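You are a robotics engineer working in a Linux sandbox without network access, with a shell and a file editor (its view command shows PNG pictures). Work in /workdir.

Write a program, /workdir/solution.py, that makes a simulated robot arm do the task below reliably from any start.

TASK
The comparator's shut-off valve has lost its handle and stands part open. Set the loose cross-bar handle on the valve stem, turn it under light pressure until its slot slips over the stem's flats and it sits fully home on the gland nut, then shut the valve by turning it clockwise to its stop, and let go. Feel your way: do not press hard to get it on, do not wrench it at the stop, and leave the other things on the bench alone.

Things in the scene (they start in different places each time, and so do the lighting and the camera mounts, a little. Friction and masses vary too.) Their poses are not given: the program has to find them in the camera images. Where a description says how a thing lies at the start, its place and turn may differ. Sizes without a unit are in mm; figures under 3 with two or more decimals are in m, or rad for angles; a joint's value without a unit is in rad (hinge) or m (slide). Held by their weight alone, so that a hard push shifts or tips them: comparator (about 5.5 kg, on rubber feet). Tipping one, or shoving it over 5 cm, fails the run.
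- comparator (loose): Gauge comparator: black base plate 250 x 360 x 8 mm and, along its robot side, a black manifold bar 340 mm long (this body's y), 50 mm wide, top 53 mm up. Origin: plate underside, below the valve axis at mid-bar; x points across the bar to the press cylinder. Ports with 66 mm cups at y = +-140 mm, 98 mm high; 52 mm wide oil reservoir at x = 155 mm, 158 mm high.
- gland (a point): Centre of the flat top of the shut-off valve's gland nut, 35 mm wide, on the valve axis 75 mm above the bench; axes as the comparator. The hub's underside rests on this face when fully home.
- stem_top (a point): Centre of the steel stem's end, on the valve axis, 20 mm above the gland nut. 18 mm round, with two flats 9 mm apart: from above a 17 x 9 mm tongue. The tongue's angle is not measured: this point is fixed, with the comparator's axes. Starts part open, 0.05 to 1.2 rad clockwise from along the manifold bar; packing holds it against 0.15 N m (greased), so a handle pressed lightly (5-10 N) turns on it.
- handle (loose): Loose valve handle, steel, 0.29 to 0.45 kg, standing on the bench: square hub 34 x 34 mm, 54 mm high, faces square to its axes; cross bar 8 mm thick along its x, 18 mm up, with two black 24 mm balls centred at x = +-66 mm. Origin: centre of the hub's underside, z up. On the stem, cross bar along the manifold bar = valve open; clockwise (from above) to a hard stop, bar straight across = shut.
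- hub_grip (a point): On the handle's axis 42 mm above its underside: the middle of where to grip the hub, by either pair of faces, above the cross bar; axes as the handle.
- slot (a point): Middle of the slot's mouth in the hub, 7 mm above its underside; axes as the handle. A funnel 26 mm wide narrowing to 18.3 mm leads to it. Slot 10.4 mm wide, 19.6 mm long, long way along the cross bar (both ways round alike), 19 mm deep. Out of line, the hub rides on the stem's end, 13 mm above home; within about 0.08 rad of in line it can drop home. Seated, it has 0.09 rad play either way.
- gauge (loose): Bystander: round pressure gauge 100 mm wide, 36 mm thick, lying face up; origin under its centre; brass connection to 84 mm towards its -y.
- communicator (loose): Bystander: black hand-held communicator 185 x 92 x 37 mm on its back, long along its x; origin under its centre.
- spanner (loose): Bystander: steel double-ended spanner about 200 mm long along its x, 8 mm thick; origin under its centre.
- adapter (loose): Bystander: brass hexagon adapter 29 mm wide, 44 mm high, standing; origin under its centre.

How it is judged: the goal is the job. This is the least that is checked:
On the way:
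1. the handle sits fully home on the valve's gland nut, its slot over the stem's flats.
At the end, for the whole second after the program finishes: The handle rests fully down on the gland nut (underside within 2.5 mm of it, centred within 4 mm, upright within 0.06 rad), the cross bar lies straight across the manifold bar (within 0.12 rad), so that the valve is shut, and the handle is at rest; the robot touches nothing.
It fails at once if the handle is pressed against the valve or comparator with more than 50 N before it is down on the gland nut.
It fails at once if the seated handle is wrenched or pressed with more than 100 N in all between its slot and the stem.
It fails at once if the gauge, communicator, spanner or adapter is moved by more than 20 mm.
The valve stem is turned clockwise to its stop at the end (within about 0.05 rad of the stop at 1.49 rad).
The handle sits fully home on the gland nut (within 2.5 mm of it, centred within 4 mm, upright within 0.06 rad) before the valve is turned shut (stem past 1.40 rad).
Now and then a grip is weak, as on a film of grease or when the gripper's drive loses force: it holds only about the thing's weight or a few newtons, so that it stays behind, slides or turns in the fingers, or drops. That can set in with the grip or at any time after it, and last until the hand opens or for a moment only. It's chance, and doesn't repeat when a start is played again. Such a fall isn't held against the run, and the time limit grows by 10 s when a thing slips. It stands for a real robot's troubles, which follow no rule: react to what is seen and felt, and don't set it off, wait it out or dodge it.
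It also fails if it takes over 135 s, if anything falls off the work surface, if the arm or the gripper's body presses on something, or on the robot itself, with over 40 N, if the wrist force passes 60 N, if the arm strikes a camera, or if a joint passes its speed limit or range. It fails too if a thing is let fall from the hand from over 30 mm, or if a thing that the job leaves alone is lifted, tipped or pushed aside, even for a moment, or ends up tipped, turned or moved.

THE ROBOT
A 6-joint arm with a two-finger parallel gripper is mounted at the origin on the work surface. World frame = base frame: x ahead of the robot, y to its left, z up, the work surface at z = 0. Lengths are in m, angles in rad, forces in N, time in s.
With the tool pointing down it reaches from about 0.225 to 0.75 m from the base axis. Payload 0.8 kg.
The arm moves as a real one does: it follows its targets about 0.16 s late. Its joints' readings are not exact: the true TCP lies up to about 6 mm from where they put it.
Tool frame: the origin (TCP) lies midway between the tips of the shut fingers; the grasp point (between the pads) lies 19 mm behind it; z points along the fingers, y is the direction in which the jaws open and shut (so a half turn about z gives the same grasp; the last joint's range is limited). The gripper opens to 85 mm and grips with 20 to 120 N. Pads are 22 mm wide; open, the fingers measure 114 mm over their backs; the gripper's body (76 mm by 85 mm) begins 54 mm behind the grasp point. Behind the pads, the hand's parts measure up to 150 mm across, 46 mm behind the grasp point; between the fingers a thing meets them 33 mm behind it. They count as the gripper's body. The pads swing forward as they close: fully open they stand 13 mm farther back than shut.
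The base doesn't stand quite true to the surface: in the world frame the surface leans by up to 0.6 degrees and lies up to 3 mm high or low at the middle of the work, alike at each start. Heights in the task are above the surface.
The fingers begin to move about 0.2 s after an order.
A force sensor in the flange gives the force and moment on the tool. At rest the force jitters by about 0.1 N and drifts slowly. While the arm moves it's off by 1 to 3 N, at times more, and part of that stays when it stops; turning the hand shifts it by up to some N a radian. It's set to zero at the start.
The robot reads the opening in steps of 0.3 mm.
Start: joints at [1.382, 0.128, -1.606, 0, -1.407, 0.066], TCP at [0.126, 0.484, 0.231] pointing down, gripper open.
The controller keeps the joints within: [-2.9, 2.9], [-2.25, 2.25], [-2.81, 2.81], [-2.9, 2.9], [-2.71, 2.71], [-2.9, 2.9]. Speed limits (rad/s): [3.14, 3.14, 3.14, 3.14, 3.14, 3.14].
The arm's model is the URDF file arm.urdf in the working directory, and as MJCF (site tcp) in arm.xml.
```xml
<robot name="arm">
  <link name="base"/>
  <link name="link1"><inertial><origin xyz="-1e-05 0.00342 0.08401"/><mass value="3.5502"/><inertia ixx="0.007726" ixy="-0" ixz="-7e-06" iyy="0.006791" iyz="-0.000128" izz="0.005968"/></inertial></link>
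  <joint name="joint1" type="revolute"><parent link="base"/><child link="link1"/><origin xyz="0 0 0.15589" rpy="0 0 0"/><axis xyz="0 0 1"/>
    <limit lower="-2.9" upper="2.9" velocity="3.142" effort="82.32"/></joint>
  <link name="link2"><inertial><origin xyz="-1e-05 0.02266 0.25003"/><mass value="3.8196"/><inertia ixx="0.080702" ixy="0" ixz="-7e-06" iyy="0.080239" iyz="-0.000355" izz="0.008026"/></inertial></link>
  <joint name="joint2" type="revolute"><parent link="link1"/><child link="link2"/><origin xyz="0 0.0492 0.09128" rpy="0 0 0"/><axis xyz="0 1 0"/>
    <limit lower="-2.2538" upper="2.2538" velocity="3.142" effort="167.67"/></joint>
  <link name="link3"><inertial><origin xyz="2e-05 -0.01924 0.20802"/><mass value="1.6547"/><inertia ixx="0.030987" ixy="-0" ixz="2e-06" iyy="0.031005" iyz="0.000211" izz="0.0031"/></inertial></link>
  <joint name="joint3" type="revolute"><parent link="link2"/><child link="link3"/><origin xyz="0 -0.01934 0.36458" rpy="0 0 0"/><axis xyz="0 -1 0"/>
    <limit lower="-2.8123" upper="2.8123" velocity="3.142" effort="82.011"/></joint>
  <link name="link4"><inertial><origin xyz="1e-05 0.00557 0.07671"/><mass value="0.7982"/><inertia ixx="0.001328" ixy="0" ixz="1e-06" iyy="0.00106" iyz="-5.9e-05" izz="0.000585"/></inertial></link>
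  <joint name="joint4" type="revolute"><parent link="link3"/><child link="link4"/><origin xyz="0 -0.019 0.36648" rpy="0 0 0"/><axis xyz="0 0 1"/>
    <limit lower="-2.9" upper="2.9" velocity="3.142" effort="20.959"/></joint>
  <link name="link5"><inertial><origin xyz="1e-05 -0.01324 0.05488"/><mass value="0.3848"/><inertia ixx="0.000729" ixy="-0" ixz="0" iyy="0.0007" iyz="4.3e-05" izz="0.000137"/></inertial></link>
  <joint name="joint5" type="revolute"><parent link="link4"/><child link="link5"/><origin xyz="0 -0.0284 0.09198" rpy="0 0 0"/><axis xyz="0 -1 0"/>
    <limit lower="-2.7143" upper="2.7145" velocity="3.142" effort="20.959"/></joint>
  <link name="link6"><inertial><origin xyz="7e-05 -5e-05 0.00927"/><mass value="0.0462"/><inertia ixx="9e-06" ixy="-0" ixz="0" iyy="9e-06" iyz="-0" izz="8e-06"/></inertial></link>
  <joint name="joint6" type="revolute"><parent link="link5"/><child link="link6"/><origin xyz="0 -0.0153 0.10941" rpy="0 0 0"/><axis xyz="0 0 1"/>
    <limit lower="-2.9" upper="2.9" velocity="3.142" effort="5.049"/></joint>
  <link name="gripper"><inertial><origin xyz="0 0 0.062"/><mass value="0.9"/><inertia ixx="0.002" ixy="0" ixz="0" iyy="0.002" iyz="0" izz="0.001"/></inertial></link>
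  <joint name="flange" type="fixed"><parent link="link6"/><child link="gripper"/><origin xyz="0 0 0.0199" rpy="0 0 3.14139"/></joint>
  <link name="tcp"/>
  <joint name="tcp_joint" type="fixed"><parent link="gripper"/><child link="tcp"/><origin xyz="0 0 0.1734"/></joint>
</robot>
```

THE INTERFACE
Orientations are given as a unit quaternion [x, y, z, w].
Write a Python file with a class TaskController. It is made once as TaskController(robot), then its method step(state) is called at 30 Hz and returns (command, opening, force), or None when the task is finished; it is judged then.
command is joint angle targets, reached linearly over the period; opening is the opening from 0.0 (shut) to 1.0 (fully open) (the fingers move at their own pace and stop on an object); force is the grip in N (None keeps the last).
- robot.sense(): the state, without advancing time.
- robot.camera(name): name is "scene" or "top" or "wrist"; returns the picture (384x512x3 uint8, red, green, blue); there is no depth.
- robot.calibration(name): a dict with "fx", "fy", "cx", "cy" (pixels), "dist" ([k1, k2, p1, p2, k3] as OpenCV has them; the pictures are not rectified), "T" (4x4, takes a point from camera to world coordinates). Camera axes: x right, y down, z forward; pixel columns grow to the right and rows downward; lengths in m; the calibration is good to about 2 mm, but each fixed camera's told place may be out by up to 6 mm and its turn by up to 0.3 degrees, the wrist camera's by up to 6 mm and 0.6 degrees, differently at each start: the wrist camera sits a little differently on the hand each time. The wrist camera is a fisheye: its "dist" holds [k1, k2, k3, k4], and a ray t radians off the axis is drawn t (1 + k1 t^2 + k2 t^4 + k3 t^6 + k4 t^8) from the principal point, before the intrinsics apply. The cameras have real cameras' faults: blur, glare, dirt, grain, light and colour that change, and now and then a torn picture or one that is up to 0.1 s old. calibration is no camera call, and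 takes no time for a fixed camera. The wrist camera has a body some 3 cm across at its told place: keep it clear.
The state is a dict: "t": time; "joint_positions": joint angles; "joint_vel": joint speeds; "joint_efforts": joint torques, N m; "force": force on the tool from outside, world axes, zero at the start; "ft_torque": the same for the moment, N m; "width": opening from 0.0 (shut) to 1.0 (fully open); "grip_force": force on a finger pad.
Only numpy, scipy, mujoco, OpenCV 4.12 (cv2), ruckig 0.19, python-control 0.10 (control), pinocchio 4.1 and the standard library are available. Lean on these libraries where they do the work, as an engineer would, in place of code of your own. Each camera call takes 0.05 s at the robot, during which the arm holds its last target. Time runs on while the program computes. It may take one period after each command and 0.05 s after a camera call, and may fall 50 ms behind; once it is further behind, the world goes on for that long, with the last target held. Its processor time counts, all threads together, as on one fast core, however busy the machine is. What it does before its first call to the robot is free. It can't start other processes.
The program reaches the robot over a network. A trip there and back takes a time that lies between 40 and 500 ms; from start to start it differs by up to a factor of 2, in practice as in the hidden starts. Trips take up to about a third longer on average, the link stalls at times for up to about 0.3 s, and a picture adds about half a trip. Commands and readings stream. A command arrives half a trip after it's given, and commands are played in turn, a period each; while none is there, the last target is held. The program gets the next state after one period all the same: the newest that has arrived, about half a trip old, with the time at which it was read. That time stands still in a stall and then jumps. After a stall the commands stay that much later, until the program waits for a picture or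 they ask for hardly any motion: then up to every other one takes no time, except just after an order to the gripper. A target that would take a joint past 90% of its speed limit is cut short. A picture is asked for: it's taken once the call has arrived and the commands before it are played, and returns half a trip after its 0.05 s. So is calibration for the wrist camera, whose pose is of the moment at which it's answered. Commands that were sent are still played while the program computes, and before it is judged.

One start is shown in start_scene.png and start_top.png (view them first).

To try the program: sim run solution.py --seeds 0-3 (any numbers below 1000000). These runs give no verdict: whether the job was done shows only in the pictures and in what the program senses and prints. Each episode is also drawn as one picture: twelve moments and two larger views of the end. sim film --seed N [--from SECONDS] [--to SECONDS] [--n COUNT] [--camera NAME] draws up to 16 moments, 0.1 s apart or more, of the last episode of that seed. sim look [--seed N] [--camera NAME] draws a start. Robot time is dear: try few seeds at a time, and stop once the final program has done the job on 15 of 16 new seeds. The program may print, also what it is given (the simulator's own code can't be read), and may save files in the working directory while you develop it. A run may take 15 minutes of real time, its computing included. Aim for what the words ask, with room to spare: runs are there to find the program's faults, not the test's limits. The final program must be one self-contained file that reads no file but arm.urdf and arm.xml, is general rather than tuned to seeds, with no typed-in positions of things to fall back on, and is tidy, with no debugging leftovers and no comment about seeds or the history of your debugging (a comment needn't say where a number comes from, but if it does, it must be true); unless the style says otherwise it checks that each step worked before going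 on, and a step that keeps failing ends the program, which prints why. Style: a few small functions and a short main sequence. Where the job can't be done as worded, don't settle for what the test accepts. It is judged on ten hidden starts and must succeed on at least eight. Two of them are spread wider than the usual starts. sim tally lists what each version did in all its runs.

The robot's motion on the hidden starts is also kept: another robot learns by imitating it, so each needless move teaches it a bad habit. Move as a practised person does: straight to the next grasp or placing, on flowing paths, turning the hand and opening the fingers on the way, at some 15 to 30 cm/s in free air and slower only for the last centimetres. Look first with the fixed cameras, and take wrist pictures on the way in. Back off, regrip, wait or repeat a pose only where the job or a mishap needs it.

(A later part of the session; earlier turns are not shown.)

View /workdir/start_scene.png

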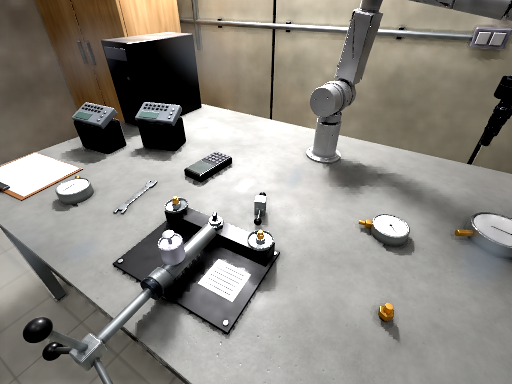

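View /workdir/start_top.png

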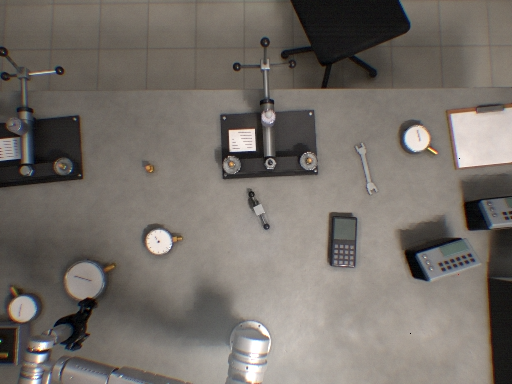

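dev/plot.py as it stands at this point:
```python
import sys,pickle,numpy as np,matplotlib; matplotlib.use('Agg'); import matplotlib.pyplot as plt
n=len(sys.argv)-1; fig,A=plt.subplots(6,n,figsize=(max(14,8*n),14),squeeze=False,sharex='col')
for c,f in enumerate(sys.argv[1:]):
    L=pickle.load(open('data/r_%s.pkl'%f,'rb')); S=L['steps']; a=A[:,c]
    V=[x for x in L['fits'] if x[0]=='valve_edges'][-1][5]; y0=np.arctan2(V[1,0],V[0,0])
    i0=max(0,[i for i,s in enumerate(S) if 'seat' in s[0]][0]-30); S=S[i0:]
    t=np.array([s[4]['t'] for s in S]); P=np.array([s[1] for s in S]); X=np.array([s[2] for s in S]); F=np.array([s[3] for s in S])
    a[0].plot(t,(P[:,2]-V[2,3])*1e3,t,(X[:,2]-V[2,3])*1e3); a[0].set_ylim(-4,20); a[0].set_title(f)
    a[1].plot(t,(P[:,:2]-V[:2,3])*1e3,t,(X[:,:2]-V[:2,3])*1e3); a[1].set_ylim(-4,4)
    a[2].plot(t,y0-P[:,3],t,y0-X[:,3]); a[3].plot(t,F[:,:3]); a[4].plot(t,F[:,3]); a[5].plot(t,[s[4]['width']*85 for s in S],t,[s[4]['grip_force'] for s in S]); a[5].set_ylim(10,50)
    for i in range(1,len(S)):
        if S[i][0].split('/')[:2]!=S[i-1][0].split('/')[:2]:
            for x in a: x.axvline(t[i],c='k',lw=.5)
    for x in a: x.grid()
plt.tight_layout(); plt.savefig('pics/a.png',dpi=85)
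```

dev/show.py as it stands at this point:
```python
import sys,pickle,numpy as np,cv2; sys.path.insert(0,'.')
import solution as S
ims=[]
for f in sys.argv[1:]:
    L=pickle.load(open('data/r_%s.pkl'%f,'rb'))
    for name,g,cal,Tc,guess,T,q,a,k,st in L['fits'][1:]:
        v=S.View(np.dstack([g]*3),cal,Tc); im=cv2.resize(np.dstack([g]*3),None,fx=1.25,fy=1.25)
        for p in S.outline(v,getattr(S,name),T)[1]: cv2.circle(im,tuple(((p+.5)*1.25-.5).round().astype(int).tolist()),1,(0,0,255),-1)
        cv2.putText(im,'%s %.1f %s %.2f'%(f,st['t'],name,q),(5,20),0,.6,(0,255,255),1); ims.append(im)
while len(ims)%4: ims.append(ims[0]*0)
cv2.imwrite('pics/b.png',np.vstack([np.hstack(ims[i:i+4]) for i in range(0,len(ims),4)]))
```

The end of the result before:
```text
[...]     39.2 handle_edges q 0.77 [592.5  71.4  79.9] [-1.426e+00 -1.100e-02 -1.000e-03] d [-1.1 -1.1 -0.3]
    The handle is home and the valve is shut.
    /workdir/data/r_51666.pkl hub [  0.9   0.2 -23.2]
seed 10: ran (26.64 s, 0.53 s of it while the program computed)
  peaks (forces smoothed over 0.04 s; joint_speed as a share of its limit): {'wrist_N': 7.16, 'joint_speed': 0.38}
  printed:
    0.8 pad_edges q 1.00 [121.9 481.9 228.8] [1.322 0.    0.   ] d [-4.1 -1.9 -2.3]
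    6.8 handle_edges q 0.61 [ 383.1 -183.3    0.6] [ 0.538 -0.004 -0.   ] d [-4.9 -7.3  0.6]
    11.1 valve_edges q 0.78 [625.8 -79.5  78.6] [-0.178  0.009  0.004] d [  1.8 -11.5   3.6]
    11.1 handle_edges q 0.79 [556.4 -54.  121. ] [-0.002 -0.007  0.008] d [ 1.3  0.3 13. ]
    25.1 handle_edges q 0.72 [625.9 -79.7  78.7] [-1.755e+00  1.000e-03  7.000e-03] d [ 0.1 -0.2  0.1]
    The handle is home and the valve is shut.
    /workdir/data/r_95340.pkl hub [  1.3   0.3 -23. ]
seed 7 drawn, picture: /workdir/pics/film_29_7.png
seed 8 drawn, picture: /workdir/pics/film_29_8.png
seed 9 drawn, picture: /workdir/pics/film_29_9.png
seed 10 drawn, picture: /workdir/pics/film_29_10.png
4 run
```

```bash
cd /workdir; python3 dev/plot.py 52739 59061 51666; python3 dev/show.py 52739; python3 -c "
import pickle,numpy as np
np.set_printoptions(precision=4,suppress=True,linewidth=200)
S=pickle.load(open('data/r_51666.pkl','rb'))['steps']
for s in S[::3]:
  if 7.3<s[4]['t']<18: print(s[0],round(s[4]['t'],2),s[1][:3],s[2][:3],s[3].round(1),round(s[4]['width']*85,1),round(s[4]['grip_force'],1))"
```

View /workdir/pics/a.png

View /workdir/pics/b.png

```text
grasp/close 7.31 [0.4227 0.1287 0.0023] [0.4225 0.1286 0.0098] [ 0.  -0.  -0.7 -0. ] 67.9 0.0
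grasp/close 7.41 [0.4227 0.1287 0.0023] [0.4223 0.1285 0.0046] [ 0.   0.  -0.4  0. ] 67.9 0.0
grasp/close 7.53 [0.4227 0.1287 0.0023] [0.4227 0.1286 0.0031] [-0.  -0.  -0.3  0. ] 67.3 0.0
grasp/close 7.62 [0.4227 0.1287 0.0023] [0.423  0.1287 0.0029] [-0.   0.  -0.2  0. ] 54.9 0.0
grasp/close 7.72 [0.4227 0.1287 0.0023] [0.423  0.1287 0.0028] [-0.  0. -0. -0.] 40.0 0.0
carry/guarded 7.79 [0.4227 0.1287 0.0029] [0.4232 0.1288 0.0029] [-1.3  1.   6.6 -0. ] 33.2 35.1
carry/guarded 7.88 [0.4227 0.1287 0.0096] [0.4232 0.1287 0.0029] [-1.9  0.5  8.3 -0. ] 33.2 35.1
carry/guarded 8.02 [0.4227 0.1287 0.0241] [0.4232 0.1287 0.0028] [-0.9  0.4  4.   0. ] 33.2 34.5
carry/guarded 8.07 [0.4233 0.1283 0.0421] [0.4232 0.1287 0.0028] [-0.3  0.5  2.4  0. ] 33.2 34.5
carry/guarded 8.18 [0.428  0.1254 0.0588] [0.4232 0.1287 0.0028] [-0.3  0.5  2.6  0. ] 33.2 34.6
carry/guarded 8.28 [0.4389 0.1189 0.0708] [0.4232 0.1287 0.0027] [-0.2  0.8  3.4  0. ] 33.2 34.7
carry/guarded 8.42 [0.4552 0.1089 0.0803] [0.4229 0.1286 0.0029] [ 0.5  0.8 -0.1  0. ] 33.2 33.9
carry/guarded 8.49 [0.4748 0.0971 0.0912] [0.4209 0.1278 0.0053] [ 0.4  0.2 -4.2  0. ] 33.2 31.3
carry/guarded 8.58 [0.4943 0.0852 0.102 ] [0.4201 0.1275 0.0145] [ 0.1 -0.  -3.6 -0. ] 33.2 22.9
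recover/halt 8.66 [0.519  0.0702 0.1157] [0.4212 0.1278 0.0264] [-0.  -0.5 -2.9  0. ] 33.2 17.5
recover/halt 8.74 [0.5295 0.0639 0.1215] [0.4235 0.1273 0.0408] [-0.1 -0.  -1.1 -0. ] 23.1 0.0
recover/halt 8.9 [0.5339 0.0612 0.1239] [0.4326 0.1226 0.0623] [-0.1  0.1 -0.8  0. ] 0.3 0.0
recover/halt 9.01 [0.5357 0.0601 0.125 ] [0.4462 0.1148 0.0746] [-0.1  0.1 -1.1  0. ] 0.0 0.0
recover/halt 9.11 [0.5365 0.0596 0.1254] [0.4631 0.1046 0.0852] [-0.1  0.1 -1.2 -0. ] 0.0 0.0
recover/halt 9.22 [0.5368 0.0594 0.1256] [0.4843 0.0917 0.0973] [-0.2  0.1 -0.3 -0. ] 0.0 0.0
recover/halt 9.29 [0.537  0.0594 0.1256] [0.501  0.0818 0.1066] [ 0.1 -0.1 -0.7 -0. ] 0.0 0.0
recover/halt 9.39 [0.537  0.0593 0.1257] [0.5188 0.0711 0.1162] [ 0.4 -0.2 -0.9 -0. ] 0.0 0.0
recover/release 9.49 [0.537  0.0593 0.1257] [0.5283 0.0646 0.1214] [ 0.2 -0.1 -0.5 -0. ] 0.0 0.0
recover/release 9.56 [0.537  0.0593 0.1257] [0.5317 0.0623 0.1233] [ 0.1 -0.1 -0.5 -0. ] 0.0 0.0
recover/release 9.71 [0.537  0.0593 0.1257] [0.535  0.0603 0.125 ] [ 0.1 -0.  -0.4 -0. ] 0.0 0.0
recover/release 9.8 [0.537  0.0593 0.1257] [0.5359 0.0599 0.1254] [ 0.  -0.  -0.2 -0. ] 0.0 0.0
recover/release 9.9 [0.537  0.0593 0.1257] [0.5364 0.0597 0.1256] [ 0.  -0.1 -0.1 -0. ] 0.0 0.0
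recover/release 10.03 [0.537  0.0593 0.1257] [0.5368 0.0595 0.1257] [ 0.   0.  -0.7 -0. ] 0.0 0.0
recover/release 10.07 [0.537  0.0593 0.1257] [0.5368 0.0595 0.1257] [ 0.1 -0.  -0.8 -0. ] 0.0 0.0
recover/release 10.18 [0.537  0.0593 0.1257] [0.5369 0.0594 0.1257] [ 0.  -0.  -0.6 -0. ] 10.7 0.0
recover/release 10.31 [0.537  0.0593 0.1257] [0.537  0.0593 0.1257] [-0.  -0.  -0.7 -0. ] 29.4 0.0
recover/release 10.39 [0.537  0.0593 0.1257] [0.537  0.0593 0.1257] [ 0.  -0.  -0.5 -0. ] 41.8 0.0
recover/find_again/glide 10.47 [0.5359 0.06   0.1257] [0.537  0.0593 0.1257] [ 0.  -0.  -0.8 -0. ] 52.8 0.0
recover/find_again/glide 10.62 [0.5297 0.0637 0.1257] [0.537  0.0593 0.1257] [ 0.  -0.  -0.7 -0. ] 67.9 0.0
recover/find_again/glide 10.72 [0.5166 0.0714 0.1257] [0.537  0.0593 0.1257] [ 0.  -0.  -0.6 -0. ] 67.9 0.0
recover/find_again/glide 10.82 [0.4977 0.0827 0.1257] [0.537  0.0593 0.1257] [ 0.  -0.  -0.5 -0. ] 67.9 0.0
recover/find_again/glide 10.93 [0.4757 0.0957 0.1257] [0.537  0.0593 0.1257] [ 0.  -0.  -0.5 -0. ] 67.9 0.0
recover/find_again/glide 11.02 [0.4543 0.1084 0.1257] [0.537  0.0593 0.1257] [ 0.  -0.  -0.7 -0. ] 67.9 0.0
recover/find_again/glide 11.11 [0.4369 0.1186 0.1257] [0.5364 0.0594 0.1256] [ 0.1 -0.  -0.6 -0. ] 67.9 0.0
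recover/find_again/glide 11.21 [0.4261 0.1251 0.1257] [0.5325 0.0613 0.1254] [ 0.1 -0.1 -0.4 -0. ] 67.9 0.0
recover/find_again/glide 11.31 [0.4219 0.1276 0.1257] [0.5233 0.0669 0.1253] [ 0.2 -0.1 -0.6 -0. ] 67.9 0.0
recover/find_again/glide 11.4 [0.4215 0.1278 0.1257] [0.5096 0.0752 0.1255] [ 0.2 -0.1 -0.7 -0. ] 67.9 0.0
recover/find_again/glide 11.5 [0.4215 0.1278 0.1257] [0.4905 0.0868 0.1257] [ 0.1 -0.1 -0.  -0. ] 67.9 0.0
recover/find_again/glide 11.6 [0.4215 0.1278 0.1257] [0.4696 0.0994 0.1259] [ 0.   0.  -0.3 -0. ] 67.9 0.0
grasp/glide 12.51 [0.4215 0.1277 0.1247] [0.4216 0.1277 0.1256] [-0.1  0.  -0.7 -0. ] 67.9 0.0
grasp/glide 12.61 [0.4215 0.1277 0.1192] [0.4215 0.1278 0.1256] [ 0.  -0.  -0.3 -0. ] 67.9 0.0
grasp/glide 12.75 [0.4214 0.1275 0.1079] [0.4215 0.1278 0.1257] [-0.  -0.  -0.2  0. ] 67.9 0.0
grasp/glide 12.85 [0.4212 0.1273 0.0918] [0.4215 0.1278 0.1257] [-0.1  0.  -0.2  0. ] 67.9 0.0
grasp/glide 12.94 [0.4211 0.1271 0.0738] [0.4215 0.1278 0.1257] [-0.   0.  -0.2  0. ] 67.9 0.0
grasp/glide 13.03 [0.421  0.1269 0.0572] [0.4215 0.1278 0.1257] [-0.   0.  -0.4  0. ] 67.9 0.0
grasp/glide 13.13 [0.4209 0.1268 0.0435] [0.4216 0.1278 0.1255] [ 0.   0.  -0.2 -0. ] 67.9 0.0
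grasp/glide 13.23 [0.4208 0.1267 0.0304] [0.422  0.1279 0.1234] [ 0.  -0.   0.2  0. ] 67.9 0.0
grasp/glide 13.32 [0.4208 0.1267 0.018 ] [0.4221 0.128  0.1169] [ 0.  -0.   0.5 -0. ] 67.9 0.0
grasp/glide 13.43 [0.4208 0.1267 0.0077] [0.4218 0.1279 0.1033] [-0.   0.   0.1  0. ] 67.9 0.0
grasp/glide 13.55 [0.4208 0.1267 0.0023] [0.4213 0.1277 0.0843] [-0.  -0.1 -0.1  0. ] 67.9 0.0
grasp/glide 13.62 [0.4208 0.1267 0.0016] [0.421  0.1276 0.0715] [ 0.  -0.  -0.5 -0. ] 67.9 0.0
grasp/close 13.73 [0.4208 0.1267 0.0016] [0.4205 0.1274 0.0546] [ 0.   0.  -0.4  0. ] 67.9 0.0
grasp/close 13.83 [0.4208 0.1267 0.0016] [0.4204 0.1273 0.0407] [-0. -0. -0. -0.] 67.9 0.0
grasp/close 13.95 [0.4208 0.1267 0.0016] [0.4203 0.1273 0.0256] [-0.   0.   0.3  0. ] 67.9 0.0
grasp/close 14.05 [0.4208 0.1267 0.0016] [0.4203 0.1271 0.0144] [-0. -0. -0.  0.] 67.9 0.0
grasp/close 14.13 [0.4208 0.1267 0.0016] [0.4202 0.1269 0.0075] [-0.  0. -0.  0.] 67.9 0.0
grasp/close 14.25 [0.4208 0.1267 0.0016] [0.4204 0.1267 0.0031] [-0.  -0.  -0.7  0. ] 67.9 0.0
grasp/close 14.35 [0.4208 0.1267 0.0016] [0.4208 0.1268 0.0023] [ 0.  -0.  -0.5 -0. ] 65.5 0.0
grasp/close 14.39 [0.4208 0.1267 0.0016] [0.421  0.1268 0.0023] [ 0.  -0.  -0.7 -0. ] 59.9 0.0
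grasp/close 14.54 [0.4208 0.1267 0.0016] [0.421  0.1267 0.002 ] [-0.   0.  -0.4  0. ] 37.4 0.0
carry/guarded 14.62 [0.4208 0.1267 0.0035] [0.4213 0.1267 0.0022] [-1.4 -0.7  7.3  0. ] 33.2 35.5
carry/guarded 14.72 [0.4208 0.1267 0.013 ] [0.4212 0.1268 0.0021] [-1.4  0.8  7.8  0. ] 33.2 35.5
recover/halt 14.85 [0.4208 0.1267 0.0334] [0.4212 0.1267 0.0021] [-0.4  0.8  2.1  0. ] 33.5 18.6
recover/halt 14.92 [0.4208 0.1266 0.0508] [0.4212 0.1267 0.002 ] [-0.2  1.   1.2  0. ] 33.5 14.9
recover/halt 15.04 [0.4208 0.1266 0.0581] [0.4212 0.1267 0.0019] [-0.1  1.2  1.4  0. ] 33.5 14.5
recover/halt 15.14 [0.4208 0.1266 0.0612] [0.4212 0.1267 0.0019] [0.  1.3 1.3 0. ] 33.5 14.5
recover/halt 15.24 [0.4208 0.1266 0.0625] [0.4202 0.1264 0.0028] [ 0.4  1.  -1.3 -0. ] 33.5 13.8
recover/halt 15.34 [0.4208 0.1266 0.063 ] [0.4186 0.1257 0.0093] [ 0.1  1.  -3.   0. ] 33.5 11.1
recover/halt 15.4 [0.4208 0.1266 0.0633] [0.4187 0.1258 0.0178] [-0.1  0.6 -2.7  0. ] 33.5 8.4
recover/halt 15.54 [0.4208 0.1266 0.0634] [0.4204 0.1263 0.0428] [ 0.   0.  -0.8  0. ] 21.7 0.0
recover/release 15.64 [0.4208 0.1266 0.0634] [0.4211 0.1266 0.0536] [ 0.1 -0.   0.5 -0. ] 5.6 0.0
recover/release 15.74 [0.4208 0.1266 0.0634] [0.4208 0.1265 0.0586] [ 0.   0.  -0.2 -0. ] 0.0 0.0
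recover/release 15.84 [0.4208 0.1266 0.0634] [0.4206 0.1264 0.0608] [ 0.  -0.  -0.4 -0. ] 0.0 0.0
recover/release 15.93 [0.4208 0.1266 0.0634] [0.4205 0.1263 0.0618] [ 0.1  0.  -0.6 -0. ] 0.0 0.0
recover/release 16.02 [0.4208 0.1266 0.0634] [0.4206 0.1264 0.0625] [-0.  -0.  -0.4  0. ] 0.0 0.0
recover/release 16.14 [0.4208 0.1266 0.0634] [0.4207 0.1264 0.0629] [ 0.1 -0.1 -0.7  0. ] 0.0 0.0
recover/release 16.21 [0.4208 0.1266 0.0634] [0.4207 0.1265 0.0631] [ 0.  -0.  -0.6  0. ] 0.0 0.0
recover/release 16.26 [0.4208 0.1266 0.0634] [0.4207 0.1265 0.0632] [ 0.  -0.  -0.6 -0. ] 0.0 0.0
recover/release 16.39 [0.4208 0.1266 0.0634] [0.4208 0.1266 0.0633] [ 0.1 -0.  -0.5 -0. ] 10.7 0.0
recover/release 16.5 [0.4208 0.1266 0.0634] [0.4208 0.1266 0.0633] [ 0.  -0.  -0.4  0. ] 27.0 0.0
recover/find_again/glide 16.61 [0.4208 0.1266 0.0634] [0.4208 0.1266 0.0634] [ 0.1  0.  -0.5  0. ] 43.0 0.0
recover/find_again/glide 16.72 [0.4203 0.1264 0.0634] [0.4208 0.1266 0.0634] [ 0.  -0.  -0.7  0. ] 59.0 0.0
recover/find_again/glide 16.82 [0.4194 0.126  0.0634] [0.4208 0.1266 0.0634] [ 0.1 -0.  -0.5  0. ] 67.9 0.0
recover/find_again/glide 16.86 [0.4189 0.1258 0.0634] [0.4208 0.1266 0.0634] [-0.  -0.  -0.6  0. ] 67.9 0.0
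recover/find_again/glide 17.04 [0.4189 0.1258 0.0634] [0.4208 0.1266 0.0634] [ 0.   0.  -0.6 -0. ] 67.9 0.0
recover/find_again/glide 17.09 [0.4189 0.1258 0.0634] [0.4209 0.1266 0.0634] [ 0.1 -0.  -0.5  0. ] 67.9 0.0
grasp/glide 17.98 [0.419  0.1258 0.0629] [0.4188 0.1258 0.0634] [ 0.   0.  -0.3  0. ] 67.9 0.0
```

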